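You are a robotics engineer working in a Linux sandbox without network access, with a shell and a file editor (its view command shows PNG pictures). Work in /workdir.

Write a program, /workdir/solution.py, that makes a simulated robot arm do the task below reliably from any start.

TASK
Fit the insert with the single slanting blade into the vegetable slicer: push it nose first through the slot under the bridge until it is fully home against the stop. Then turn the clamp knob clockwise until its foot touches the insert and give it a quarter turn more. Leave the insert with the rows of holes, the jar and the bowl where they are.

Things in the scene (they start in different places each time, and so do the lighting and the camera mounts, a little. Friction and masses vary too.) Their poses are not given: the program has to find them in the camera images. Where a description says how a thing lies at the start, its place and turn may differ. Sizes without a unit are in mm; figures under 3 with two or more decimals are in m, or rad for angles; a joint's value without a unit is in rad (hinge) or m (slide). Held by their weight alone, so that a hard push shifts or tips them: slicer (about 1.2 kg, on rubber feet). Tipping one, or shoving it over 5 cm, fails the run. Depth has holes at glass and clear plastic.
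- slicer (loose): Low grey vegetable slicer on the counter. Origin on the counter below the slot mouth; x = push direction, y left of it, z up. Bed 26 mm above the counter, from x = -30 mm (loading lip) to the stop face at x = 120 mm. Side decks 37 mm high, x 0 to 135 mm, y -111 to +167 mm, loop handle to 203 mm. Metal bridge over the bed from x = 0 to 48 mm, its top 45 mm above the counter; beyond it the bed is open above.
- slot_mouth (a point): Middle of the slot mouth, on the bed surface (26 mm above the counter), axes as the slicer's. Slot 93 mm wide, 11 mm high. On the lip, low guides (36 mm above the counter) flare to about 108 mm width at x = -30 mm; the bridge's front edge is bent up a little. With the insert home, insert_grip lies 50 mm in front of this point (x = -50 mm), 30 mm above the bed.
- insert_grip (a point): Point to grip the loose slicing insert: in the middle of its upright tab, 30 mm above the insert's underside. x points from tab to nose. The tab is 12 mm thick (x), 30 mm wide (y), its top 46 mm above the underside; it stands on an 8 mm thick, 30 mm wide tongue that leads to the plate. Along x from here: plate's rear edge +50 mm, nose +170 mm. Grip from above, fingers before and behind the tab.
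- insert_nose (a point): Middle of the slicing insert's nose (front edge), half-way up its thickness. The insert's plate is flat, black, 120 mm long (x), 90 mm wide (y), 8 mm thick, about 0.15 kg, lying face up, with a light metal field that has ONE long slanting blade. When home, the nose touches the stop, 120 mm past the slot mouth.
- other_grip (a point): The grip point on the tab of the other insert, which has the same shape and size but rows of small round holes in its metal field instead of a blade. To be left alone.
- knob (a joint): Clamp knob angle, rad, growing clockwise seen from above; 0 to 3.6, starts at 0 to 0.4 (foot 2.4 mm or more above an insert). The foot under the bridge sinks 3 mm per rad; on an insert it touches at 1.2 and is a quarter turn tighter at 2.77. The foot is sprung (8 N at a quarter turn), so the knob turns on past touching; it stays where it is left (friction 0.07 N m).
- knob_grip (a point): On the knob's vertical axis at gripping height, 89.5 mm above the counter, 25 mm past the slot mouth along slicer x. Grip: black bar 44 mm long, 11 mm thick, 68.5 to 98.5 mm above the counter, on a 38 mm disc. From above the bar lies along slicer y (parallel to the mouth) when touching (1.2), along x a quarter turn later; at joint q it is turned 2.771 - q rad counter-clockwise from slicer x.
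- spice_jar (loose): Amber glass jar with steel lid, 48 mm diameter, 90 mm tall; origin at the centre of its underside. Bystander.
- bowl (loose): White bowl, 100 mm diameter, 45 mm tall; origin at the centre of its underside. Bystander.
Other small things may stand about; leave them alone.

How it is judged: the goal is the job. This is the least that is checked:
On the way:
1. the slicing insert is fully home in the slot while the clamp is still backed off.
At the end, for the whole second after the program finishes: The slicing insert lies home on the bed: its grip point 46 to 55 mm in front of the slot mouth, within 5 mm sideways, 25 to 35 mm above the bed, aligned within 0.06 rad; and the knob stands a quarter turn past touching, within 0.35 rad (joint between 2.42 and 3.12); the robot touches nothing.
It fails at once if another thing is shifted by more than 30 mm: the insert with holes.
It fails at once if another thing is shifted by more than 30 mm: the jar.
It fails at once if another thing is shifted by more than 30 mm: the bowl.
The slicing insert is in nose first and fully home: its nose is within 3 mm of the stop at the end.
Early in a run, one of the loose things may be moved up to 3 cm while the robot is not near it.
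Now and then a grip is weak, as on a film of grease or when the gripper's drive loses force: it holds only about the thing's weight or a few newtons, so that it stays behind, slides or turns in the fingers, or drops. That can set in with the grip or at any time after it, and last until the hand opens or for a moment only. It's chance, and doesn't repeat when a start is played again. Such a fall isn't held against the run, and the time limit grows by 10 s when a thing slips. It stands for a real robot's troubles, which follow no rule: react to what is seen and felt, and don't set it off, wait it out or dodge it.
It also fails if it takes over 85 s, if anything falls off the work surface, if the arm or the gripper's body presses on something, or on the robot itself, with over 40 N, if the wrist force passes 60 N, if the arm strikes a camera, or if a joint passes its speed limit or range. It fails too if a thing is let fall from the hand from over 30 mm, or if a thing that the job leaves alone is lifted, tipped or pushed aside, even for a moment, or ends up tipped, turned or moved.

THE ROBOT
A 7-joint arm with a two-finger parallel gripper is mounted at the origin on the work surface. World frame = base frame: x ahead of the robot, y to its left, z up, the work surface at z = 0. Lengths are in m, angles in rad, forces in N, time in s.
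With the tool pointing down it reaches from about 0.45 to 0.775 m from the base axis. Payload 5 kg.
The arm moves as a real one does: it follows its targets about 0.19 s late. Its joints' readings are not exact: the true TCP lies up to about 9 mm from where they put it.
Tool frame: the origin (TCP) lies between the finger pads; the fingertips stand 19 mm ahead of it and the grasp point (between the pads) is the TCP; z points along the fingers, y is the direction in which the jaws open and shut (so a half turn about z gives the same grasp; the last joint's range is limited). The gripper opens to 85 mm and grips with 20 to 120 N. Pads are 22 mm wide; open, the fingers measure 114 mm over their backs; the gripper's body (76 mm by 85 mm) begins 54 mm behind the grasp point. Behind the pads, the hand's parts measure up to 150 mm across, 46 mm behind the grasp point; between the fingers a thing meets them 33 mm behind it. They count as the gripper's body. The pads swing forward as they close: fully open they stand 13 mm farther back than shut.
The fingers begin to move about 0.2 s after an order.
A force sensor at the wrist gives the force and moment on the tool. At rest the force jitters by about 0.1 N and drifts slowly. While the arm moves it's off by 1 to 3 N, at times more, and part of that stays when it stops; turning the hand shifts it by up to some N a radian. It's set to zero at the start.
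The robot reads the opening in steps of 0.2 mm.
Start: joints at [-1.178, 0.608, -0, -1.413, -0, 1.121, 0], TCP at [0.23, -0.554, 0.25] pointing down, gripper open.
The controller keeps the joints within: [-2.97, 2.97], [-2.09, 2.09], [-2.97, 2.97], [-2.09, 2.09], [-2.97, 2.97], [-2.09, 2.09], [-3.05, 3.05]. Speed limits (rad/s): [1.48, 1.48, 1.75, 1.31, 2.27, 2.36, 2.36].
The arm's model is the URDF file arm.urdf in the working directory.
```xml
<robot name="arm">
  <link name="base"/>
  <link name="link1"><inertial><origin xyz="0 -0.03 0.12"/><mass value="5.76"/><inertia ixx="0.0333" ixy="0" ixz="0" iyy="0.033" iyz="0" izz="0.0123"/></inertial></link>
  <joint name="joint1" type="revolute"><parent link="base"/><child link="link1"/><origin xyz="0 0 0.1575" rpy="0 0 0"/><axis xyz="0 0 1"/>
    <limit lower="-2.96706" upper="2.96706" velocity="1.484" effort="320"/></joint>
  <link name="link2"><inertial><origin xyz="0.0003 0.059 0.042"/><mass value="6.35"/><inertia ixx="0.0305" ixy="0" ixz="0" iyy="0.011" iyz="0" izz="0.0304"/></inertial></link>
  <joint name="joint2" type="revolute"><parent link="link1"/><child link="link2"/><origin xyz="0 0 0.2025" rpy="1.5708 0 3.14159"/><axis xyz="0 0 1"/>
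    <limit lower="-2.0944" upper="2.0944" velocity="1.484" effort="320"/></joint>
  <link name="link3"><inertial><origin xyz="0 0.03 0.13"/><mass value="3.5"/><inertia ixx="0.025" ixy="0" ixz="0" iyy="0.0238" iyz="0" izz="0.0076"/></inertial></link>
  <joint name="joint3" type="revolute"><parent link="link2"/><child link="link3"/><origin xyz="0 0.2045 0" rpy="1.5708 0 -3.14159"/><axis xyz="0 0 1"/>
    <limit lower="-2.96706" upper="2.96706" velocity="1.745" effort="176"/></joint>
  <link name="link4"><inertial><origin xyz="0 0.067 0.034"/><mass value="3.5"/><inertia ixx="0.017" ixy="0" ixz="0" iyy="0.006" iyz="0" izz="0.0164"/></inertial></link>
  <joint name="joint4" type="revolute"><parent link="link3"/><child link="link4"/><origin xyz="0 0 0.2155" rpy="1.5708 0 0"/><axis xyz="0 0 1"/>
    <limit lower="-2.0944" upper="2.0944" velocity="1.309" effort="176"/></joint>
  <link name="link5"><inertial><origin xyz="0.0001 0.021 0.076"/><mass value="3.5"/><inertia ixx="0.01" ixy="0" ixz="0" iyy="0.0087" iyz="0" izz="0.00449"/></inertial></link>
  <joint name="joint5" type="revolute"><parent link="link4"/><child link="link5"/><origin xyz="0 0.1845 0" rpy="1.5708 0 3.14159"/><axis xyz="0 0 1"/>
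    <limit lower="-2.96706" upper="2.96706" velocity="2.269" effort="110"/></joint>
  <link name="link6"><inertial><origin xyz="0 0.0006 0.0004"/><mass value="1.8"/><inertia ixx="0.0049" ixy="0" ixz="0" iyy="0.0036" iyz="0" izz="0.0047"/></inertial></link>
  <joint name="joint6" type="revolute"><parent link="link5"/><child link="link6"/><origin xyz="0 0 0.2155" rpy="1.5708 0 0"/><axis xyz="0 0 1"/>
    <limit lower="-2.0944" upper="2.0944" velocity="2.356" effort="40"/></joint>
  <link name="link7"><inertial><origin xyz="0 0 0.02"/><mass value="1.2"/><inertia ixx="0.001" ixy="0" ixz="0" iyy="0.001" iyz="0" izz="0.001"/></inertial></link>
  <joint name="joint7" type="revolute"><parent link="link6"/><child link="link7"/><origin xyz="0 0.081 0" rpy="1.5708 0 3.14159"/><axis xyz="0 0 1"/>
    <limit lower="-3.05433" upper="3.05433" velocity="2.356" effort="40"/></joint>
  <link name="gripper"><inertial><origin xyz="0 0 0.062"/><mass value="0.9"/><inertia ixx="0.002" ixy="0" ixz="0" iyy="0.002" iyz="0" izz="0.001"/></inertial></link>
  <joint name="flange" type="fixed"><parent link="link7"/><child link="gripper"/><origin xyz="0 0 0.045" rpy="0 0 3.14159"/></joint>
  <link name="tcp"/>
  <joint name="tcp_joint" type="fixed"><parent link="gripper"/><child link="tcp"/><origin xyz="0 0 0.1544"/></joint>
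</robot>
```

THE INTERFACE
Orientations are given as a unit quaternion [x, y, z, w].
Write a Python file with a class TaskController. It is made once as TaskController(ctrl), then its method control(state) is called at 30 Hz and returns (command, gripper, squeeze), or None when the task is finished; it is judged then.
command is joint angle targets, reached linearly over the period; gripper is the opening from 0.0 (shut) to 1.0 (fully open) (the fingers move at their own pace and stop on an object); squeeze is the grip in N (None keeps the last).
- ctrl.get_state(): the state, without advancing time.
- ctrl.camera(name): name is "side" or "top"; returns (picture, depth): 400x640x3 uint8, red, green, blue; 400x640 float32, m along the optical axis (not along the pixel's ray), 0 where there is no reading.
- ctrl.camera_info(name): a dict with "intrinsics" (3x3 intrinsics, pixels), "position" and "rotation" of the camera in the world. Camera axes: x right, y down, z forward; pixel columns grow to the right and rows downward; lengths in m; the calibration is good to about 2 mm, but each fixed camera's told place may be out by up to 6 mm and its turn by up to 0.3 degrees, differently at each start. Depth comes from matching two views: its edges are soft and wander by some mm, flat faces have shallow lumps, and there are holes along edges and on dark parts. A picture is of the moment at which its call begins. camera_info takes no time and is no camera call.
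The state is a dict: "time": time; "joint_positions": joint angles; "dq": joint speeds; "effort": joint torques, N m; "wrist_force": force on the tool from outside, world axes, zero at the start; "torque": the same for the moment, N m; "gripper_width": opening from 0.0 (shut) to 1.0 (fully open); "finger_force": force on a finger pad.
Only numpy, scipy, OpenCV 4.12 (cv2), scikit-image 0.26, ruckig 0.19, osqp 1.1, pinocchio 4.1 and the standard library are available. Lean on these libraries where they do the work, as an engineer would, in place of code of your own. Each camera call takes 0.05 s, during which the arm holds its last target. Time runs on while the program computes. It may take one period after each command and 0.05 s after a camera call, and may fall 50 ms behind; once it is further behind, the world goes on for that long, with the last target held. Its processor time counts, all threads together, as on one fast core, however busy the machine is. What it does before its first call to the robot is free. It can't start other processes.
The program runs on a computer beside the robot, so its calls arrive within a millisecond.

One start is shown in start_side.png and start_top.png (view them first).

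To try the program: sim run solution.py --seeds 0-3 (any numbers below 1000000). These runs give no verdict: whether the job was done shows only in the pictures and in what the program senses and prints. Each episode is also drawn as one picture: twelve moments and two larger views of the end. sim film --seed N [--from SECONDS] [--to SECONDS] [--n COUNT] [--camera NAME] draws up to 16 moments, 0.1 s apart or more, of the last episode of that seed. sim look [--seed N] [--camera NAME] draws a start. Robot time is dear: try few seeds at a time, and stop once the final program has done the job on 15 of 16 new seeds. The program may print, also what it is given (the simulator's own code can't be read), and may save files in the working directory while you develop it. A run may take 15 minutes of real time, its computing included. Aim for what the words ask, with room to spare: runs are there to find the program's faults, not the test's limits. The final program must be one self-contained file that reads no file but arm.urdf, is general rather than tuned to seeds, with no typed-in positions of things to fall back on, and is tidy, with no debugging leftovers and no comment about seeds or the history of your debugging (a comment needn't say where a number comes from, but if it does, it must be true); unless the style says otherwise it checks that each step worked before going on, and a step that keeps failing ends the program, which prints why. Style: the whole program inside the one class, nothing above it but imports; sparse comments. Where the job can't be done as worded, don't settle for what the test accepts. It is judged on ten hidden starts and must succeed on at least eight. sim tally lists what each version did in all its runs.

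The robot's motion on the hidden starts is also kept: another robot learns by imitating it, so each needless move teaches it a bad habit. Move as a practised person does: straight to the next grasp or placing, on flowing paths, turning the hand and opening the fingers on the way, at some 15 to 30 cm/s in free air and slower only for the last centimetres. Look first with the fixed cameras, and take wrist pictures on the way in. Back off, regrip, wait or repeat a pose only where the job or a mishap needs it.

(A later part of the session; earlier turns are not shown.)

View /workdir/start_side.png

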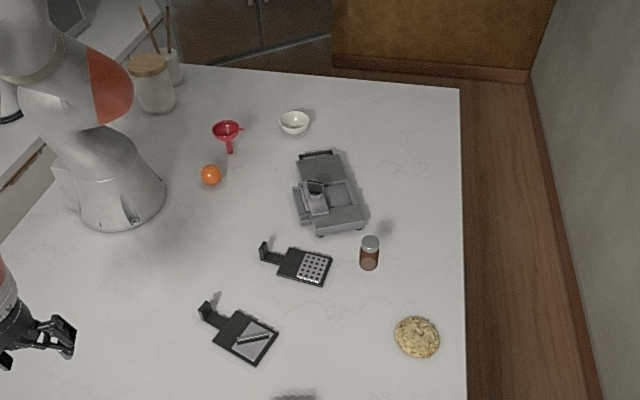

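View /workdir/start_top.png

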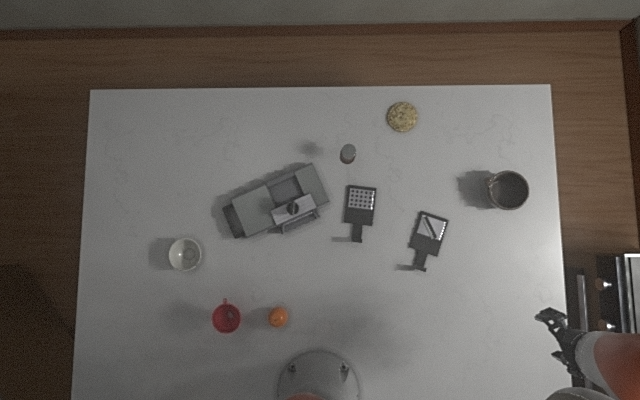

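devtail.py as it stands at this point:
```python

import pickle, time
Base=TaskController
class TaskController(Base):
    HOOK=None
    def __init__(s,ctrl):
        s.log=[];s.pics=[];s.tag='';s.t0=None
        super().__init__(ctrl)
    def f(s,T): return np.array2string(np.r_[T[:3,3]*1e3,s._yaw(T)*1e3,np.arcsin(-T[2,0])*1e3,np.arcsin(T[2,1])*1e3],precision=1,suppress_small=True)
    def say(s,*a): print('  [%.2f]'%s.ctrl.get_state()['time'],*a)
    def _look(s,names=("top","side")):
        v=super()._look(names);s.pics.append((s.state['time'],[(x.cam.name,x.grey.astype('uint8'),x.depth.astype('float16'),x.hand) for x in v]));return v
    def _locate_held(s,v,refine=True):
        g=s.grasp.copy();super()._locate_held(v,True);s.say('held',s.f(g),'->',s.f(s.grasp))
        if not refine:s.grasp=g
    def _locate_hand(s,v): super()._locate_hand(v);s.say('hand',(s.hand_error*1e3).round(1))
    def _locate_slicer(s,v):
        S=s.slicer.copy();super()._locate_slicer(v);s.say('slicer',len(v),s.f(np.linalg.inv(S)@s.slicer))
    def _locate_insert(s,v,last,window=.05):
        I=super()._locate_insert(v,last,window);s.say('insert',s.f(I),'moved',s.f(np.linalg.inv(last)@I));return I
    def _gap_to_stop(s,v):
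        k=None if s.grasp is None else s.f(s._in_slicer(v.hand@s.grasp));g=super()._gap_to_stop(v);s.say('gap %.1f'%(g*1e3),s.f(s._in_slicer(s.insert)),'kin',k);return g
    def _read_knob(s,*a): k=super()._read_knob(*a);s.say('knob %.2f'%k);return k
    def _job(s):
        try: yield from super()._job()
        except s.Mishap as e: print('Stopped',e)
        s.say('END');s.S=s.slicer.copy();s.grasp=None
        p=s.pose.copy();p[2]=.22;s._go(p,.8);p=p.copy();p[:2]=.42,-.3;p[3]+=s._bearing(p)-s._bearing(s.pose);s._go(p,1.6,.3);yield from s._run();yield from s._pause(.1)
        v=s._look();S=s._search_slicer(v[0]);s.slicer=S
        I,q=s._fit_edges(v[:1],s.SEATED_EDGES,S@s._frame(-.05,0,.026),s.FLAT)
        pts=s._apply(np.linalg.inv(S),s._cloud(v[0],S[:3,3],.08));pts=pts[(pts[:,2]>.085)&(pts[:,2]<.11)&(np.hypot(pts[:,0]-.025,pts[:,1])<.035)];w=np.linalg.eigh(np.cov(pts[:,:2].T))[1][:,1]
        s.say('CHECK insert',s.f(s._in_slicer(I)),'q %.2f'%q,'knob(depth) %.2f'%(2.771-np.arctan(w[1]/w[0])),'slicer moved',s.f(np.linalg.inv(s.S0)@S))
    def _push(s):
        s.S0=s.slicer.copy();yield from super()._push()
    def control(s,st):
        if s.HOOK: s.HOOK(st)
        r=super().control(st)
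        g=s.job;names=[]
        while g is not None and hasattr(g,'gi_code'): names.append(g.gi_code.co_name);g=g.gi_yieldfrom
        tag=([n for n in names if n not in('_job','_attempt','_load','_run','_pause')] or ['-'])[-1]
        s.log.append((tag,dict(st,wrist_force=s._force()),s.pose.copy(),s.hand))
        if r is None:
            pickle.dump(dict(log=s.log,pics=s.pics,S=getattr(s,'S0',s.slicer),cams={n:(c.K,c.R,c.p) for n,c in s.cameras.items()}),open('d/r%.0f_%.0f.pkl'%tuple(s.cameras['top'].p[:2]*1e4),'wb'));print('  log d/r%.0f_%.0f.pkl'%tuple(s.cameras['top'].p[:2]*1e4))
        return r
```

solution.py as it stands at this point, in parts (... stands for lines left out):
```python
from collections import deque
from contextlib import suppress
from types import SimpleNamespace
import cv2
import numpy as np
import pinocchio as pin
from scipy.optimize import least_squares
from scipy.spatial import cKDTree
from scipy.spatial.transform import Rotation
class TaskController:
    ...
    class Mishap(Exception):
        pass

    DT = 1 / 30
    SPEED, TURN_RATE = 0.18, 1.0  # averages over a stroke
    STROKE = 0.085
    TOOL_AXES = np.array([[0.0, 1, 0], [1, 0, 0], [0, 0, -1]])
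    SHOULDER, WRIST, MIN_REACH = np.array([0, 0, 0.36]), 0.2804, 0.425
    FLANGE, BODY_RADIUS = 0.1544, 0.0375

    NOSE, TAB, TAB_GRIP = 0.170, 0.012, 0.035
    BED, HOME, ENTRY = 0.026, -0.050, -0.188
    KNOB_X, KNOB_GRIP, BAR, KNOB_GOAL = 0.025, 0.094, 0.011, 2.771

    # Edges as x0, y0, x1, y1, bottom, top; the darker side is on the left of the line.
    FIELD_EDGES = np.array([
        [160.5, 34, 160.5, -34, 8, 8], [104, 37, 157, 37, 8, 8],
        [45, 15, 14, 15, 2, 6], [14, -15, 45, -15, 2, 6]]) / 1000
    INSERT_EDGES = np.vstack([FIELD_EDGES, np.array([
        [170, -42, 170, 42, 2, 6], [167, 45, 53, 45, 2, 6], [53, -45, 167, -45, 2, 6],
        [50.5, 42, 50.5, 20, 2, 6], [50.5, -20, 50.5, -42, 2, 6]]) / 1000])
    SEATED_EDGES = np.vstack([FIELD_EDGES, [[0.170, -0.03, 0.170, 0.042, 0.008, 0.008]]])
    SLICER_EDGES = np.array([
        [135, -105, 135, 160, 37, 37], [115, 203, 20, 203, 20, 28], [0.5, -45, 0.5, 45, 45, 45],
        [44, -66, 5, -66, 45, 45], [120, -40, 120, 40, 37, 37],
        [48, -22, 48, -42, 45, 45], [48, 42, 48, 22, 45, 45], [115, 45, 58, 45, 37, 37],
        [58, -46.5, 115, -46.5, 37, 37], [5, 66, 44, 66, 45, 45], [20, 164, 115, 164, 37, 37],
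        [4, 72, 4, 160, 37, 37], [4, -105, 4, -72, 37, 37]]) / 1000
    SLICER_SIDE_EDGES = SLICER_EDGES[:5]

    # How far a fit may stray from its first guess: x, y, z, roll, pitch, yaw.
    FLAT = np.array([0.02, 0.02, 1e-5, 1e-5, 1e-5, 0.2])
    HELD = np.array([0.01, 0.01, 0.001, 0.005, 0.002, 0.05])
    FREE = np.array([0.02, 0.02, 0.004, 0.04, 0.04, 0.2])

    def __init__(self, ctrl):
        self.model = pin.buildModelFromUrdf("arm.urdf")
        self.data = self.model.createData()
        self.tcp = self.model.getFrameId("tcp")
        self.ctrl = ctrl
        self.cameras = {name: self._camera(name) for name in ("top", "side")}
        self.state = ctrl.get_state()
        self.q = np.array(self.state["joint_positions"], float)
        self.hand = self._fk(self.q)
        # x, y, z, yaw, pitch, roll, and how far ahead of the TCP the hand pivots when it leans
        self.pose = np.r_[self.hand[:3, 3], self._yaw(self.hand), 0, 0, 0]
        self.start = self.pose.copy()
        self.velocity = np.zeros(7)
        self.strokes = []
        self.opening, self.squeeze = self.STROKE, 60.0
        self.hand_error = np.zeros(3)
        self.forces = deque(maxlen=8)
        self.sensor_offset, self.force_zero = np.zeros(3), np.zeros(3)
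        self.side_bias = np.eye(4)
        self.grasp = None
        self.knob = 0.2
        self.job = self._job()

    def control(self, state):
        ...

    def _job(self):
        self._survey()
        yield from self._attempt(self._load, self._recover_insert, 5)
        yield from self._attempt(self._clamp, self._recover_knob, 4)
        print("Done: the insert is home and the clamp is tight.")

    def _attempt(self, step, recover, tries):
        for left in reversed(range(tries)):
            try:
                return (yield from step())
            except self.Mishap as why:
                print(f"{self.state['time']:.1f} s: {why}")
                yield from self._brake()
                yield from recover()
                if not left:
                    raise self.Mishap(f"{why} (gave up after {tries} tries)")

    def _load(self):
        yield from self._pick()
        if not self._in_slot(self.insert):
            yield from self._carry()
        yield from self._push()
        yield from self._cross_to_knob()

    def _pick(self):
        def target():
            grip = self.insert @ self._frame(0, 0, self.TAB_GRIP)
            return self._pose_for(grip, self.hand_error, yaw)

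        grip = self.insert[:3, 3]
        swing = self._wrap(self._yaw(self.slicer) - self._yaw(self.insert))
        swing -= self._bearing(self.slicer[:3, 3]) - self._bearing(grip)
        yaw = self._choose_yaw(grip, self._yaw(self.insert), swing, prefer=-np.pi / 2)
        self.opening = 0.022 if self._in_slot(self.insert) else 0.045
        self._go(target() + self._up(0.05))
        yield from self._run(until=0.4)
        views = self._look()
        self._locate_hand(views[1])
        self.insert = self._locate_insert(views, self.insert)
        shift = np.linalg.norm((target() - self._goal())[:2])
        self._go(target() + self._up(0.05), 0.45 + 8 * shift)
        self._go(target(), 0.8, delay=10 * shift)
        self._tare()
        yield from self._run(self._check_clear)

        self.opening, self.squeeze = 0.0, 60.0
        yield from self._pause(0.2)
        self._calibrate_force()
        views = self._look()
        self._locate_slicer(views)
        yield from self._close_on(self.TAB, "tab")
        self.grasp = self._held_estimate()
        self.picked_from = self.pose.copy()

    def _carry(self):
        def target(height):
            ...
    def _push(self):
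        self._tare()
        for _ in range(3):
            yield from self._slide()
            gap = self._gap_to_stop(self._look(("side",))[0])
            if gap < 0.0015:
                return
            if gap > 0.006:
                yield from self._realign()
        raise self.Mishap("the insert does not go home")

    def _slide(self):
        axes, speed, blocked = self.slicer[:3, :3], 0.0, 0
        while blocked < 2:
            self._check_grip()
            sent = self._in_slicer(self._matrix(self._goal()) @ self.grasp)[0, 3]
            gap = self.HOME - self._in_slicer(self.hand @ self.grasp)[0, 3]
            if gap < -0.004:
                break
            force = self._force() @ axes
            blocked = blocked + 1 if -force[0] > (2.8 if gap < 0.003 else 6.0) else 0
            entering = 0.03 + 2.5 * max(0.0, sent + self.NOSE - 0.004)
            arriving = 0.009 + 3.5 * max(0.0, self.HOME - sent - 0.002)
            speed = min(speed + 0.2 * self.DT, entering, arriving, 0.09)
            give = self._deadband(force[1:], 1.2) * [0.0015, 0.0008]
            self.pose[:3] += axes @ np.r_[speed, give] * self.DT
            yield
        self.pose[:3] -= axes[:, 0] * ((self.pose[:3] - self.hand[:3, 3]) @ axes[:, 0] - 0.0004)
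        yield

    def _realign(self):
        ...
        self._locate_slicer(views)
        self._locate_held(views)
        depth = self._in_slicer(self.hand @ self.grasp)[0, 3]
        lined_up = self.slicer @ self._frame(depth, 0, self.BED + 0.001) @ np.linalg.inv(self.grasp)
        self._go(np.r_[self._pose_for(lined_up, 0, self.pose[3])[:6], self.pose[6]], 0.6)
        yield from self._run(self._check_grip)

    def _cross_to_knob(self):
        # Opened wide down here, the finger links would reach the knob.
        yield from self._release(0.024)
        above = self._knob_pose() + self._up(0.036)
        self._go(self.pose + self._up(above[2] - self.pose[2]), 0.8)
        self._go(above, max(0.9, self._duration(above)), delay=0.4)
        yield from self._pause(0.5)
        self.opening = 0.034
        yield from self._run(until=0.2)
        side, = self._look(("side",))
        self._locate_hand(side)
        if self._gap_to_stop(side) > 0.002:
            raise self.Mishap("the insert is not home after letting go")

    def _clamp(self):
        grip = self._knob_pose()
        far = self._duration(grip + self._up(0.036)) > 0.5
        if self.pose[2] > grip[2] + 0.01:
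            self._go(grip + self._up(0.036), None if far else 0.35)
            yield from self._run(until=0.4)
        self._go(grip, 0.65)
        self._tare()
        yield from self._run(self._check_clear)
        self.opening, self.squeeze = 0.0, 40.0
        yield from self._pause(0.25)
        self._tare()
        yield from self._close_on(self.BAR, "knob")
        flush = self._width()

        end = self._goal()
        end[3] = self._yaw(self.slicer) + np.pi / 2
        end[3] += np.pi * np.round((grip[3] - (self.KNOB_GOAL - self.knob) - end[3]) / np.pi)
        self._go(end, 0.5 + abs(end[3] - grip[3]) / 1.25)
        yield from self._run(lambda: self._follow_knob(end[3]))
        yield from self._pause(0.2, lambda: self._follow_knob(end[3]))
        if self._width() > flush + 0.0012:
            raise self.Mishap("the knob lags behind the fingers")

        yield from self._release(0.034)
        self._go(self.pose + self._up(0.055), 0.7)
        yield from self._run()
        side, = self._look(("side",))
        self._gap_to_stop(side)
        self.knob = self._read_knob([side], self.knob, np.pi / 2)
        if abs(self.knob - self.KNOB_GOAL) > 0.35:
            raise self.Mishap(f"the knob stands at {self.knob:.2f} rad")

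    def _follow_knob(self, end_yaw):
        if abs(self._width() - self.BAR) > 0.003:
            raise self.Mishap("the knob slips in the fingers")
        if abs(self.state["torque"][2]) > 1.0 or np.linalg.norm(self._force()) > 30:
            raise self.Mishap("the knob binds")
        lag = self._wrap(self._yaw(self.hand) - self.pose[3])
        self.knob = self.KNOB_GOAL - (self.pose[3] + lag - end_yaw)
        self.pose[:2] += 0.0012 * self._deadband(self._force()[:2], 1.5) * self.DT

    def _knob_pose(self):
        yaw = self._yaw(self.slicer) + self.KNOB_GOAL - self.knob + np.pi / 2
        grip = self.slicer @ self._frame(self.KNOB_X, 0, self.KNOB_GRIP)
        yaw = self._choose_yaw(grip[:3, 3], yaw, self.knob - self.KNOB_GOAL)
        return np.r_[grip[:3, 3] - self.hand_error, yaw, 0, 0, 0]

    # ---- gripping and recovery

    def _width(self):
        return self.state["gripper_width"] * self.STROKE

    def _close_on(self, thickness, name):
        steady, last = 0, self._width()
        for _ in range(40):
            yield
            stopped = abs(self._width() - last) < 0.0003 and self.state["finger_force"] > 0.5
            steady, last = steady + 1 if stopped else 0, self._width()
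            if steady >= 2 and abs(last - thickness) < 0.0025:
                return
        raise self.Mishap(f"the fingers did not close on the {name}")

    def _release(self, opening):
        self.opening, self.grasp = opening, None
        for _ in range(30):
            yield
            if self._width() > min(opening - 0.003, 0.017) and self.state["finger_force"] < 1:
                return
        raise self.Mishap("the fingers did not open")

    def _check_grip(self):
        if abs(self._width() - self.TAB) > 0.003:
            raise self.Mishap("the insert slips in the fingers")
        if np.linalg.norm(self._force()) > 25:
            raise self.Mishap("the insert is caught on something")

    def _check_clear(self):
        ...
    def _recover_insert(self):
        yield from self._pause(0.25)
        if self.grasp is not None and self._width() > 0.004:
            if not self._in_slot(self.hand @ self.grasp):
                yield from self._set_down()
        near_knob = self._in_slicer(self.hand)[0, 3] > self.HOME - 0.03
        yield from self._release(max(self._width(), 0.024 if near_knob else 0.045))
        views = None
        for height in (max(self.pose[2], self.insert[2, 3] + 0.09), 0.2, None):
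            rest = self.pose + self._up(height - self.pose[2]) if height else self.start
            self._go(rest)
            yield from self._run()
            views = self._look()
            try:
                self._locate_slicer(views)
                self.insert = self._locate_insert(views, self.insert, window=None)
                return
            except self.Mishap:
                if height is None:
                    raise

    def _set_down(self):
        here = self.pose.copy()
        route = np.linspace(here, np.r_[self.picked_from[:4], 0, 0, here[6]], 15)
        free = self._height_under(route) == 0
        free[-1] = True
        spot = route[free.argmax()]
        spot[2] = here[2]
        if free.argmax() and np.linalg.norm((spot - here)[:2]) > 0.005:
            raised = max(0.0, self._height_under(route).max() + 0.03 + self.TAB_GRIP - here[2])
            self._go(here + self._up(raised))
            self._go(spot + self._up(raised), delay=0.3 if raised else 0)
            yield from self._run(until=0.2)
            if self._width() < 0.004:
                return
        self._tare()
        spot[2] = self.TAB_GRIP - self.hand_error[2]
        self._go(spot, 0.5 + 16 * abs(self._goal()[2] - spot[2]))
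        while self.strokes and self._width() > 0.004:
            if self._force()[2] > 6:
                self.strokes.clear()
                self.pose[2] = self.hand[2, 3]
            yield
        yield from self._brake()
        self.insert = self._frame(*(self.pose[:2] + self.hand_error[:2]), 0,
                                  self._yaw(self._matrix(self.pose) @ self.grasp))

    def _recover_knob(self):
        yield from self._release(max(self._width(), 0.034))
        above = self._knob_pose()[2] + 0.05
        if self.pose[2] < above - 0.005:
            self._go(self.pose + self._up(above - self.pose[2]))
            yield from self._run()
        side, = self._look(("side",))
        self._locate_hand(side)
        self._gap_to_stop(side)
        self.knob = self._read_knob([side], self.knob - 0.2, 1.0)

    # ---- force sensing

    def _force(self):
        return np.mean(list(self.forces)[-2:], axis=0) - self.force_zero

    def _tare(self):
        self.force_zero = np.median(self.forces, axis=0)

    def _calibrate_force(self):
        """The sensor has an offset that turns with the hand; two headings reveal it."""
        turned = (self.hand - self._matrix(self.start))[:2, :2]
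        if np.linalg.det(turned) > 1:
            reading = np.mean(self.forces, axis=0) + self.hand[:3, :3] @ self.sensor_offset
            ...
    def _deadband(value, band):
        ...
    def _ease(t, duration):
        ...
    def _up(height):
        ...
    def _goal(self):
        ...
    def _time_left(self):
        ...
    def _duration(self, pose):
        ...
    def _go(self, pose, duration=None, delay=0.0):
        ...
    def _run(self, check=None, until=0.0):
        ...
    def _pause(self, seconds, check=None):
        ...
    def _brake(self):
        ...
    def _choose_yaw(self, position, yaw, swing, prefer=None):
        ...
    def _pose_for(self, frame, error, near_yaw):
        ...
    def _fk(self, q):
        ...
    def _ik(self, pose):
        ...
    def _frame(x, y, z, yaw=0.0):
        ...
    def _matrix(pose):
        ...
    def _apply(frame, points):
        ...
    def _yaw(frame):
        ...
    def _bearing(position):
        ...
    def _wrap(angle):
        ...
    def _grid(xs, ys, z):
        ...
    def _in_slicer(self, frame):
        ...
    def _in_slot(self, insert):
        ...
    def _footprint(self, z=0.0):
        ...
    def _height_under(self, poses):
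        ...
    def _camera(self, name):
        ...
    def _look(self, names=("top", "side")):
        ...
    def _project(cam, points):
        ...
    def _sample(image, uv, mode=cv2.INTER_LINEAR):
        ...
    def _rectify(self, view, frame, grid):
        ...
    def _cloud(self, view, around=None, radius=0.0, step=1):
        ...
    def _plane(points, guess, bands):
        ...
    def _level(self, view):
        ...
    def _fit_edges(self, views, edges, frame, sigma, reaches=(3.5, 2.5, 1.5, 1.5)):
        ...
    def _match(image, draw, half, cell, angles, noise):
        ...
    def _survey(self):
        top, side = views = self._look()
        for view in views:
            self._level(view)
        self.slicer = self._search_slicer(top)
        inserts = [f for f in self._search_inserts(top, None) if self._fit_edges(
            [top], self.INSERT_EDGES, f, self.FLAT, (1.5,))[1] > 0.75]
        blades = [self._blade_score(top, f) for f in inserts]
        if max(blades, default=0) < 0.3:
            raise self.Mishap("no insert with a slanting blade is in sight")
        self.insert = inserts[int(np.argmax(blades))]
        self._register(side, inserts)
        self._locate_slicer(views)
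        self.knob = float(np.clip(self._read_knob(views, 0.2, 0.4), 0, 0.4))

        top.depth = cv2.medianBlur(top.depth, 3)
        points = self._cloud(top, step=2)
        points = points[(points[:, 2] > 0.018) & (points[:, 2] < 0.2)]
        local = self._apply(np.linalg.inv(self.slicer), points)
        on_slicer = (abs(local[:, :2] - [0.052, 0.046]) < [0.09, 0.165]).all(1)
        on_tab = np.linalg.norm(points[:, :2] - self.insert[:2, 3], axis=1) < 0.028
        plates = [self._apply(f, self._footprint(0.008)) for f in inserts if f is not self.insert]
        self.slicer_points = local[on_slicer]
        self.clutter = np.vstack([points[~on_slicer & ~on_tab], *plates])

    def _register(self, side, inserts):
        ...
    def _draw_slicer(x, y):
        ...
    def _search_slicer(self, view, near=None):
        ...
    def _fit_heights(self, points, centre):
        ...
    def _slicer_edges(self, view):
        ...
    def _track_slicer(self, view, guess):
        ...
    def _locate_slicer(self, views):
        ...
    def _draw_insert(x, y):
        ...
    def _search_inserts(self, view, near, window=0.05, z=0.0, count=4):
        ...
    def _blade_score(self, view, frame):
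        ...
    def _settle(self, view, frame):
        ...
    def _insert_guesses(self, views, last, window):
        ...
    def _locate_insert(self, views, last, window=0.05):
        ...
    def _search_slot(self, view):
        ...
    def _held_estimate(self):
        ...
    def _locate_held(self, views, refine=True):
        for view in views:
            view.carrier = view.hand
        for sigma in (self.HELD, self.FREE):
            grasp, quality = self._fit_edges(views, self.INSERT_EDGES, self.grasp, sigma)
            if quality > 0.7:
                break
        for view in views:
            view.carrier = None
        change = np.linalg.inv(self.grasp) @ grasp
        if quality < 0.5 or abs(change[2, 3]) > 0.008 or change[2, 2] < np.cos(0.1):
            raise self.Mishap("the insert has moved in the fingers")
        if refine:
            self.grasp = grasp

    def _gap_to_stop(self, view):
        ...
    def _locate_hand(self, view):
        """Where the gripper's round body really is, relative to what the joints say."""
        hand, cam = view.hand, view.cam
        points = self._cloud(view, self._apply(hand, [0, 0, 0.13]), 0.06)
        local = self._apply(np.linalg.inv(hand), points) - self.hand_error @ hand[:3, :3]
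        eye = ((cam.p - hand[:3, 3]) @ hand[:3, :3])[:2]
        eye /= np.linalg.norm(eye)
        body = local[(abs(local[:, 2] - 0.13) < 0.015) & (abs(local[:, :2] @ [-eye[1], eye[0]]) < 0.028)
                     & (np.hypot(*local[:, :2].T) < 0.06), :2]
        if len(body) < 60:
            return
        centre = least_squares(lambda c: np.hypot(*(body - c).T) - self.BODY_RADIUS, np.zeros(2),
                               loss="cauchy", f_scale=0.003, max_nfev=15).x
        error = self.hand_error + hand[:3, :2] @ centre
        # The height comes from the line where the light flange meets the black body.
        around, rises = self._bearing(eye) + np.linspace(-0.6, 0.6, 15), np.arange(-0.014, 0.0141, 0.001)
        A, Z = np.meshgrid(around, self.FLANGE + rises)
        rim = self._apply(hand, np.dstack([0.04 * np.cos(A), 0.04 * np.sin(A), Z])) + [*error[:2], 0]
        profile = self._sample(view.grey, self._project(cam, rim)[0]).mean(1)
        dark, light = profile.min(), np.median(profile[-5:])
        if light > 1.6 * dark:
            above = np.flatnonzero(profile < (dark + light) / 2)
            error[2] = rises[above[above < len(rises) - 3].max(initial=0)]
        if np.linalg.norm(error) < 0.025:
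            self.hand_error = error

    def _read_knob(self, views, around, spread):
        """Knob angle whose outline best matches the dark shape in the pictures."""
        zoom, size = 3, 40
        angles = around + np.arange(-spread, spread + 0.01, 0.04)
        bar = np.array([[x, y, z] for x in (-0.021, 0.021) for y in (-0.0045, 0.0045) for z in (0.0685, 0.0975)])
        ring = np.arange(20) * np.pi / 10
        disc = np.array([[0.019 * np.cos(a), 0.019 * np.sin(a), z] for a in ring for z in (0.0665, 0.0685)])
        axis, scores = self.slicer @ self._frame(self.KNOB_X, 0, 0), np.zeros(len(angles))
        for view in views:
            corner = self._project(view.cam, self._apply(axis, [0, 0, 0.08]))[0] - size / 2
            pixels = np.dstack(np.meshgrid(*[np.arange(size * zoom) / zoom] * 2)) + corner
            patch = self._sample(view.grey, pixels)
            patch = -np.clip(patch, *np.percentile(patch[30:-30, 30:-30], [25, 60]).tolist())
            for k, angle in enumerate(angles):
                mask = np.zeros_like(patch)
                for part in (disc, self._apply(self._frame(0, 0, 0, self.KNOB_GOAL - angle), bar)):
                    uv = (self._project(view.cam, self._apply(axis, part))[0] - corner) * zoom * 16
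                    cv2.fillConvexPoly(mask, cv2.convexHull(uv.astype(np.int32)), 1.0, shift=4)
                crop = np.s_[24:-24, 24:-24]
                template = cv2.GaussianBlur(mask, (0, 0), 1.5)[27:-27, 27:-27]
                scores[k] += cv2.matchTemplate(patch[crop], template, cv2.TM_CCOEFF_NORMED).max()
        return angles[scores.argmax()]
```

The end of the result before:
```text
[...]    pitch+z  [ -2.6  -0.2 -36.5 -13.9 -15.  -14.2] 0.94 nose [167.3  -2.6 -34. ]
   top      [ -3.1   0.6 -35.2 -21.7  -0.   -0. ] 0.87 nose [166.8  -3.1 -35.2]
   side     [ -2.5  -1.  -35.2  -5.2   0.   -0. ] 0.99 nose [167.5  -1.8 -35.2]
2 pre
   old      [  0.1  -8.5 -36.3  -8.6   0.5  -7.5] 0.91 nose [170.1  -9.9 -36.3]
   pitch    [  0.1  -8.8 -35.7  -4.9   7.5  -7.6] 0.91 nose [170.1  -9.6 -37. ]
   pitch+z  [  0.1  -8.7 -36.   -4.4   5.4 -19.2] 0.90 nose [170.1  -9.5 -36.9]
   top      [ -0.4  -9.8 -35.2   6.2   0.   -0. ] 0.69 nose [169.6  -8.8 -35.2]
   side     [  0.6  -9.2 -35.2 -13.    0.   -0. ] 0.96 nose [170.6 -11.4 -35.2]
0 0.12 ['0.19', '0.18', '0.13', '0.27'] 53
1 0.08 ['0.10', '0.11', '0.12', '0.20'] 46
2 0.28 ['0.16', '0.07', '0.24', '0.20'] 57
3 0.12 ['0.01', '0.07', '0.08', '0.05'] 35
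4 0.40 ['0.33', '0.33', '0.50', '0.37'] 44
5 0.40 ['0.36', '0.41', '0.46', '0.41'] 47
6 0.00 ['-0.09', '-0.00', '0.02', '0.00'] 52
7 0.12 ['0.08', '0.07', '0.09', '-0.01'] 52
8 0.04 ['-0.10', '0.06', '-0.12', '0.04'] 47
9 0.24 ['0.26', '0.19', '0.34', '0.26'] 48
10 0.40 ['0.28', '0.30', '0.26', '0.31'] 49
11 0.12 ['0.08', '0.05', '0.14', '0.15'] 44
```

```bash
cd /workdir; python - <<'E'
s=open('solution.py').read()
def rep(a,b):
    global s
    assert s.count(a)==1,(s.count(a),a); s=s.replace(a,b)
def block(a,b,new):
    global s
    i=s.index(a);j=s.index(b,i) if b else len(s); s=s[:i]+new+s[j:]
block("    def _attempt","    def _load",'''    def _attempt(self, step, recover, tries):
        self.retrying = False
        for left in reversed(range(tries)):
            try:
                return (yield from step())
            except self.Mishap as why:
                print(f"{self.state['time']:.1f} s: {why}")
                self.retrying = True
                yield from self._brake()
                yield from recover()
                if not left:
                    raise self.Mishap(f"{why} (gave up after {tries} tries)")

''')
rep('''        self.opening = 0.022 if self._in_slot(self.insert) else 0.045
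        self._go(target() + self._up(0.05))
''','''        hover = self._up(0.07 if self.retrying else 0.05)
        self.opening = 0.027 if self._in_slot(self.insert) else 0.045
        self._go(target() + hover)
''')
rep('''        self._go(target() + self._up(0.05), 0.45 + 8 * shift)
        self._go(target(), 0.8, delay=10 * shift)
        self._tare()
        yield from self._run(self._check_clear)
''','''        self._go(target() + hover, 0.45 + 8 * shift)
        yield from self._descend(target(), 0.03, 0.8, delay=10 * shift)
''')
rep("            self._check_grip()\n            sent","            self._check_grip(0.009)\n            sent")
rep("[0.0015, 0.0008]","[0.002, 0.0008]")
rep("            if gap < 0.0015:","            if gap < 0.002:")
block("    def _cross_to_knob","    def _knob_pose",'''    def _cross_to_knob(self):
        # The tab sits between the jaws, which fixes the hand's place along the slot.
        along = self.slicer[:3, 0]
        error_along = self.HOME - self._in_slicer(self.hand)[0, 3]
        centred = abs(self._width() - self.TAB) < 0.002
        # Opened wide down here, the finger links would reach the knob.
        yield from self._release(0.024)
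        above = self._knob_pose() + self._up(0.036)
        self._go(self.pose + self._up(above[2] - self.pose[2]), 0.8)
        self._go(above, max(0.9, self._duration(above)), delay=0.4)
        yield from self._pause(0.5)
        self.opening = 0.034
        yield from self._run(until=0.2)
        side, = self._look(("side",))
        self._locate_hand(side)
        if centred:
            self.hand_error += along * np.clip(error_along - self.hand_error @ along, -0.003, 0.003)
        if self._gap_to_stop(side) > 0.0028:
            raise self.Mishap("the insert is not home after letting go")

    def _clamp(self):
        if self.end_yaw is None:
            grip = self._knob_pose()
            self._go(grip + self._up(0.036), None if self.retrying else 0.35)
            yield from self._descend(grip, 0.0235, 0.65)
        self.opening, self.squeeze = 0.0, 30.0
        yield from self._pause(0.25)
        self._tare()
        yield from self._close_on(self.BAR, "knob")

        # The foot touches with the bar across the slot; a quarter turn on, the bar lies along it.
        end = self._goal()
        if self.end_yaw is None:
            across = self._yaw(self.slicer) + np.pi / 2
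            self.end_yaw = across + np.pi * np.round((end[3] - self.KNOB_GOAL + self.knob - across) / np.pi)
        end[3] = self.end_yaw
        self._go(end, 0.5 + abs(end[3] - self.pose[3]) / 1.25)
        yield from self._run(self._follow_knob)
        yield from self._pause(0.2, self._follow_knob)
        if self._width() > self.BAR + 0.0012:
            raise self.Mishap("the knob lags behind the fingers")

        yield from self._release(0.03)
        self._go(self.pose + self._up(0.05), 0.7)
        yield from self._run()

    def _follow_knob(self):
        if abs(self._width() - self.BAR) > 0.003:
            raise self.Mishap("the knob slips in the fingers")
        if abs(self.state["torque"][2]) > 1.0 or np.linalg.norm(self._force()) > 30:
            raise self.Mishap("the knob binds")
        self.pose[:2] += 0.0012 * self._deadband(self._force()[:2], 1.5) * self.DT

''')
rep('''    def _close_on(''','''    def _descend(self, grip, overlap, duration, delay=0.0):
        """Lowers the open fingers; after a mishap they feel their way past the top of the handle."""
        if self.retrying:
            self._go(grip + self._up(overlap + 0.006), delay=0.3)
            yield from self._run()
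            self._go(grip + self._up(overlap - 0.007), 1.5)
            delay = 1.3
        self._go(grip, duration, delay)
        self._tare()
        yield from self._run(self._check_clear)

    def _close_on(''')
rep('''    def _check_grip(self):
        if abs(self._width() - self.TAB) > 0.003:''','''    def _check_grip(self, tolerance=0.003):
        if abs(self._width() - self.TAB) > tolerance:''')
rep("        views = None\n","")
rep('''        spot[2] = self.TAB_GRIP - self.hand_error[2]
        self._go(spot, 0.5 + 16 * abs(self._goal()[2] - spot[2]))
        while self.strokes and self._width() > 0.004:
            if self._force()[2] > 6:
                self.strokes.clear()
                self.pose[2] = self.hand[2, 3]
            yield
        yield from self._brake()
''','''        floor = self.TAB_GRIP - self.hand_error[2]
        spot[2] = min(self._goal()[2], floor + 0.028)
        self._go(spot)
        yield from self._run()
        while self.hand[2, 3] > floor and self._width() > 0.004 and self._force()[2] < 5:
            self.pose[2] = max(self.pose[2] - 0.018 * self.DT, floor - 0.001)
            yield
        self.pose[2] = self.hand[2, 3]
''')
block("    def _recover_knob","    # ---- force",'''    def _recover_knob(self):
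        yield from self._pause(0.25)
        width = self._width()
        yield from self._release(min(max(width + 0.006, 0.03), 0.05))
        if self.end_yaw is not None:
            # A bar that lags by an angle wedges the 22 mm pads apart by a known amount.
            lags = np.linspace(0, 1.0, 21)
            back = self.pose.copy()
            back[3] += np.interp(width, self.BAR / np.cos(lags) + 0.022 * np.tan(lags), lags)
            self._go(back)
            yield from self._run()
        else:
            self._go(self.pose + self._up(self._knob_pose()[2] + 0.05 - self.pose[2]))
            yield from self._run()
            side, = self._look(("side",))
            self._locate_hand(side)
            self._locate_slicer([side])

''')
rep("        self.knob = 0.2\n","        self.knob, self.end_yaw = 0.2, None\n        self.retrying = False\n")
rep("        self.knob = float(np.clip(self._read_knob(views, 0.2, 0.4), 0, 0.4))\n","        self._read_knob(top)\n")
block("    def _read_knob",None,'''    def _read_knob(self, top):
        axis = self.slicer @ self._frame(self.KNOB_X, 0, 0.0985)
        points = self._apply(np.linalg.inv(axis), self._cloud(top, axis[:3, 3], 0.04))
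        bar = points[(abs(points[:, 2]) < 0.013) & (np.hypot(*points[:, :2].T) < 0.035), :2]
        if len(bar) > 15:
            heading = self._bearing(np.linalg.eigh(np.cov(bar.T))[1][:, 1])
            self.knob = np.clip(self._wrap(2 * (self.KNOB_GOAL - heading)) / 2, 0, 0.4)
''')
rep("FLANGE, BODY_RADIUS = 0.1544, 0.0375","FLANGE, BODY_RADIUS = 0.1544, 0.035  # the radius as the soft depth image shows it")
rep("np.dstack([0.04 * np.cos(A), 0.04 * np.sin(A), Z])","np.dstack([0.038 * np.cos(A), 0.038 * np.sin(A), Z])")
rep("[0.01, 0.01, 0.001, 0.005, 0.002, 0.05]","[0.01, 0.01, 0.001, 0.003, 0.004, 0.05]")
rep("if quality < 0.5 or abs(change[2, 3]) > 0.008 or","if quality < 0.5 or (abs(change[1:3, 3]) > [0.014, 0.008]).any() or")
open('solution.py','w').write(s)
d=open('devtail.py').read()
d=d.replace("def _read_knob(s,*a): k=super()._read_knob(*a);s.say('knob %.2f'%k);return k","def _read_knob(s,*a): super()._read_knob(*a);s.say('knob %.2f'%s.knob)")
open('devtail.py','w').write(d)
E
cat solution.py devtail.py > dev.py; sim run dev.py --seeds 2-7
```

```text
seed 2: ran (33.17 s, 0.16 s of it while the program computed)
  peaks (forces smoothed over 0.04 s; joint_speed as a share of its limit): {'wrist_N': 24.0, 'joint_speed': 0.79}
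  printed:
      [0.20] slicer 2 [-0.   0.1 -0.  -1.7  0.  -0. ]
      [0.20] knob 0.17
      [2.33] hand [ 0.2 -0.8 -1. ]
      [2.33] insert [ 467.4 -230.7    0.  -445.9   -0.    -0. ] moved [-0.2  1.3  0.   0.1 -0.  -0. ]
      [3.47] slicer 2 [ 9.2 27.4  0.  -0.4 -0.   0. ]
      [4.55] held [  0.5  -0.7 -36.2   0.    0.    0. ] -> [ -3.1  -0.7 -37.5 -11.9   2.5  -2.8]
      [6.45] slicer 2 [-0.  -0.   0.  -1.2  0.   0. ]
      [6.45] held [  0.5  -0.7 -36.2   0.    0.    0. ] -> [ -0.9  -4.4 -37.4 -13.2   4.1  -1.2]
      [6.45] hand [ 2.8 -2.7  1. ]
      [10.43] slicer 1 [ 0.5 -0.2  0.   1.8 -0.   0. ]
      [10.43] gap 0.8 [-50.8   0.8  26.    2.1   0.    0. ] kin [-49.4  -0.   27.4   0.1   1.1  -0.3]
      [12.02] hand [ 0.2 -5.2  2. ]
      [12.02] slicer 1 [ 0.6 -0.2  0.  -2.5 -0.   0. ]
      [12.02] gap 1.1 [-51.1   0.7  26.    3.   -0.    0. ] kin None
    16.9 s: the fingers did not open
    20.8 s: the fingers did not open
    24.7 s: the fingers did not open
    28.6 s: the fingers did not open
    Stopped the fingers did not open (gave up after 4 tries)
      [29.72] END
      [31.82] CHECK insert [-50.4   0.6  26.   -7.6  -0.    0. ] q 0.90 knob(depth) 2.86 slicer moved [ 1.6  0.5 -0.   2.3  0.  -0. ]
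      log d/r4261_193.pkl
seed 3: ran (19.5 s, 0.15 s of it while the program computed)
  peaks (forces smoothed over 0.04 s; joint_speed as a share of its limit): {'wrist_N': 11.06, 'joint_speed': 0.79}
  printed:
      [0.20] slicer 2 [ 0.  -0.1 -0.  -1.  -0.  -0. ]
      [0.20] knob 0.30
      [2.33] hand [-1.6 -0.5 -1. ]
      [2.33] insert [ 488.3 -243.2    0.  -405.    -0.    -0. ] moved [-0.1  0.3  0.   2.  -0.  -0. ]
      [3.47] slicer 2 [ 0.   0.  -0.   0.2 -0.  -0. ]
      [4.58] held [ -1.3  -1.1 -36.2  -0.    0.    0. ] -> [ -5.7   0.  -37.6 -12.2   2.2  -2.6]
      [5.92] slicer 2 [-0.1  0.1 -0.  -0.8 -0.  -0. ]
      [5.92] held [ -1.3  -1.1 -36.2  -0.    0.    0. ] -> [ -4.8  -1.5 -36.3 -13.9   0.5  -0.8]
      [5.92] hand [-2.5 -1.9  1. ]
      [9.77] slicer 1 [ 0.4  0.2  0.  -3.2  0.   0. ]
      [9.77] gap 0.1 [-50.1   0.3  26.    7.2   0.   -0. ] kin [-50.2   0.3  28.5   0.2   0.8   0.1]
      [11.22] hand [ 0.7 -3.6  1. ]
      [11.22] slicer 1 [ 0.5 -2.3 -0.   0.2  0.   0. ]
      [11.22] gap 0.5 [-50.5   1.6  26.   10.1  -0.    0. ] kin None
    Done: the insert is home and the clamp is tight.
      [16.05] END
      [18.15] CHECK insert [-51.   -1.5  26.    4.7  -0.    0. ] q 0.85 knob(depth) 2.80 slicer moved [ 0.3 -1.2  0.   2.2  0.   0. ]
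      log d/r4392_25.pkl
seed 4: ran (21.51 s, 0.09 s of it while the program computed)
  peaks (forces smoothed over 0.04 s; joint_speed as a share of its limit): {'wrist_N': 41.74, 'joint_speed': 0.77}
  printed:
      [0.19] slicer 2 [-0.  -0.2 -0.   0.7  0.  -0. ]
      [0.19] knob 0.40
      [2.52] hand [-8.4 -1.8 -0. ]
      [2.52] insert [ 490.8 -200.2    0.  -134.9   -0.    -0. ] moved [ 0.   0.1  0.   2.4 -0.  -0. ]
      [3.73] slicer 2 [ 0.  -0.  -0.  -0.2  0.  -0. ]
      [4.81] held [ -8.1  -2.9 -35.2   0.   -0.    0. ] -> [ -9.7  -2.6 -36.  -14.5   1.7  -1.9]
      [6.54] slicer 2 [-0.1  0.1 -0.  -1.1  0.  -0. ]
      [6.54] held [ -8.1  -2.9 -35.2   0.   -0.    0. ] -> [ -5.4  -5.5 -35.3 -17.1   0.6  -2.1]
      [6.54] hand [-2.3 -5.5  4. ]
      [10.53] slicer 1 [ 0.3 -0.1  0.  -2.3 -0.   0. ]
      [10.53] gap 0.3 [-50.3   2.1  26.   -1.2   0.    0. ] kin [-49.2   0.9  28.1   0.1   0.7  -0.1]
      [11.97] hand [-1.6 -7.4  3. ]
      [11.97] slicer 1 [ 0.6 -0.5  0.   3.5 -0.   0. ]
      [11.97] gap 0.6 [-50.6   1.3  26.    0.1  -0.    0. ] kin None
    13.1 s: the knob binds
    Done: the insert is home and the clamp is tight.
      [18.11] END
      [20.21] CHECK insert [-50.1   0.8  26.   -9.8  -0.    0. ] q 0.90 knob(depth) 2.66 slicer moved [ 2.5  0.1  0.   1.3 -0.   0. ]
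      log d/r4158_-107.pkl
seed 5: ran (39.32 s, 0.1 s of it while the program computed)
  peaks (forces smoothed over 0.04 s; joint_speed as a share of its limit): {'wrist_N': 23.47, 'joint_speed': 0.87}
  printed:
      [0.20] slicer 2 [-0.  -0.4 -0.  -1.5  0.  -0. ]
      [0.20] knob 0.01
      [2.87] hand [-3.3 -0.3  1. ]
      [2.87] insert [ 479.  -116.8    0.  -485.    -0.    -0. ] moved [22.5 -2.2  0.  -4.  -0.  -0. ]
      [4.23] slicer 2 [ 0.  -0.1 -0.   0.5  0.  -0. ]
    5.1 s: the insert slips in the fingers
      [6.33] slicer 2 [ 0.1  0.2 -0.  -1.5  0.  -0. ]
      [6.33] insert [ 474.4 -114.2    0.  -499.    -0.    -0. ] moved [ -5.3   0.2   0.  -14.   -0.   -0. ]
      [6.43] hand [-4.  -2.5  2. ]
      [6.43] insert [ 474.4 -114.2    0.  -498.6   -0.    -0. ] moved [ 0.  -0.   0.   0.4 -0.  -0. ]
      [9.67] slicer 2 [ 0.  -0.1 -0.   0.3  0.  -0. ]
      [10.75] held [ -2.3  -4.2 -33.2   0.   -0.   -0. ] -> [ -6.2  -3.5 -34.2 -17.6   2.7  -2.7]
      [12.38] slicer 2 [ 0.1  0.1 -0.  -1.1  0.  -0. ]
      [12.38] held [ -2.3  -4.2 -33.2   0.   -0.   -0. ] -> [ -3.   -4.2 -34.3 -20.3   2.3  -1.4]
      [12.38] hand [-1.9 -5.2  3. ]
      [16.33] slicer 1 [ 0.9 -1.2 -0.   5.6  0.   0. ]
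      [16.33] gap 0.8 [-50.8   2.6  26.    3.8   0.    0. ] kin [-48.9   0.8  28.1   0.1   0.7  -0.1]
      [18.08] hand [-0.  -6.5  2. ]
      [18.08] slicer 1 [ 0.1  0.3  0.  -1.  -0.   0. ]
      [18.08] gap 0.9 [-50.9   0.7  26.   12.2  -0.    0. ] kin None
    23.1 s: the fingers did not open
    27.0 s: the fingers did not open
    30.9 s: the fingers did not open
    34.8 s: the fingers did not open
    Stopped the fingers did not open (gave up after 4 tries)
      [35.92] END
      [38.02] CHECK insert [-50.3   0.7  26.   -5.9   0.   -0. ] q 0.90 knob(depth) 2.72 slicer moved [ 1.2 -0.9  0.   9.4 -0.   0. ]
      log d/r4247_142.pkl
seed 6: ran (20.69 s, 0.07 s of it while the program computed)
  peaks (forces smoothed over 0.04 s; joint_speed as a share of its limit): {'wrist_N': 9.55, 'joint_speed': 0.85}
  printed:
      [0.17] slicer 2 [-0.1 -0.3 -0.   1.6  0.  -0. ]
      [0.17] knob 0.02
      [3.01] hand [-6.3 -0.3  2. ]
      [3.01] insert [ 483.7  -80.7    0.  -179.4   -0.    -0. ] moved [ 0.   0.3  0.   1.1 -0.  -0. ]
      [4.17] slicer 2 [-0.   0.1 -0.  -0.5  0.  -0. ]
      [5.29] held [ -6.2  -1.5 -33.2   0.    0.   -0. ] -> [ -9.3  -0.6 -34.4  -9.3   1.8  -3.9]
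      [6.56] slicer 2 [ 0.   0.  -0.  -0.5  0.  -0. ]
      [6.56] held [ -6.2  -1.5 -33.2   0.    0.   -0. ] -> [ -7.5  -2.6 -33.5 -15.9   0.1  -1.5]
      [6.56] hand [-5.4 -2.8  2. ]
      [10.54] slicer 1 [ 0.3  0.3 -0.  -6.4 -0.   0. ]
      [10.54] gap -0.5 [-49.5   1.9  26.   10.4   0.    0. ] kin [-48.6   0.7  28.5   0.1   0.7  -0. ]
      [12.26] hand [-2.4 -2.6  1. ]
      [12.26] slicer 1 [ 0.3 -0.7  0.   3.1 -0.   0. ]
      [12.26] gap 0.1 [-50.1   1.2  26.   13.3  -0.    0. ] kin None
    Done: the insert is home and the clamp is tight.
      [17.29] END
      [19.39] CHECK insert [-50.1   1.9  26.  -11.9  -0.    0. ] q 0.84 knob(depth) 2.67 slicer moved [-0.7 -1.9  0.   5.4 -0.   0. ]
      log d/r4518_-118.pkl
seed 7: ran (24.77 s, 0.09 s of it while the program computed)
  peaks (forces smoothed over 0.04 s; joint_speed as a share of its limit): {'wrist_N': 26.67, 'joint_speed': 0.87}
  printed:
      [0.19] slicer 2 [-0.  -0.1 -0.  -0.1  0.  -0. ]
      [0.19] knob 0.12
      [2.39] hand [-7.4 -2.8  1. ]
      [2.39] insert [ 483.7 -269.9   -0.   407.1    0.    -0. ] moved [-0.  -0.7 -0.   3.9  0.  -0. ]
      [3.59] slicer 2 [23.5  6.7  0.  -0.2 -0.   0. ]
      [4.67] held [ -8.    0.5 -34.2   0.   -0.   -0. ] -> [-11.5   0.1 -34.9  -6.4   2.2  -1.8]
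      [6.81] slicer 2 [-0.1 -0.1 -0.  -0.2  0.  -0. ]
      [6.81] held [ -8.    0.5 -34.2   0.   -0.   -0. ] -> [-10.8  -8.1 -34.3 -17.1   0.8  -2.1]
      [6.81] hand [-6.1 -5.7  3. ]
      [10.86] slicer 1 [ 1.1 -0.4  0.   4.2 -0.   0. ]
      [10.86] gap -0.4 [-49.6   3.   26.    1.   -0.    0. ] kin [-48.9   0.9  29.1   0.1   0.6  -0. ]
      [12.47] hand [-6.1 -5.2  2. ]
      [12.47] slicer 1 [ 0.3 -0.6  0.  -0.3 -0.   0. ]
      [12.47] gap 0.1 [-50.1   2.8  26.    1.9  -0.    0. ] kin None
    17.4 s: the fingers did not open
    Done: the insert is home and the clamp is tight.
      [21.38] END
      [23.48] CHECK insert [-50.2   0.5  26.   -4.5  -0.    0. ] q 0.87 knob(depth) 2.83 slicer moved [ 1.2 -3.2  0.  10.9 -0.   0. ]
      log d/r4115_-71.pkl
seed 2 drawn, picture: /workdir/pics/film_25_2.png
seed 3 drawn, picture: /workdir/pics/film_25_3.png
seed 4 drawn, picture: /workdir/pics/film_25_4.png
seed 5 drawn, picture: /workdir/pics/film_25_5.png
seed 6 drawn, picture: /workdir/pics/film_25_6.png
seed 7 drawn, picture: /workdir/pics/film_25_7.png
6 run
```

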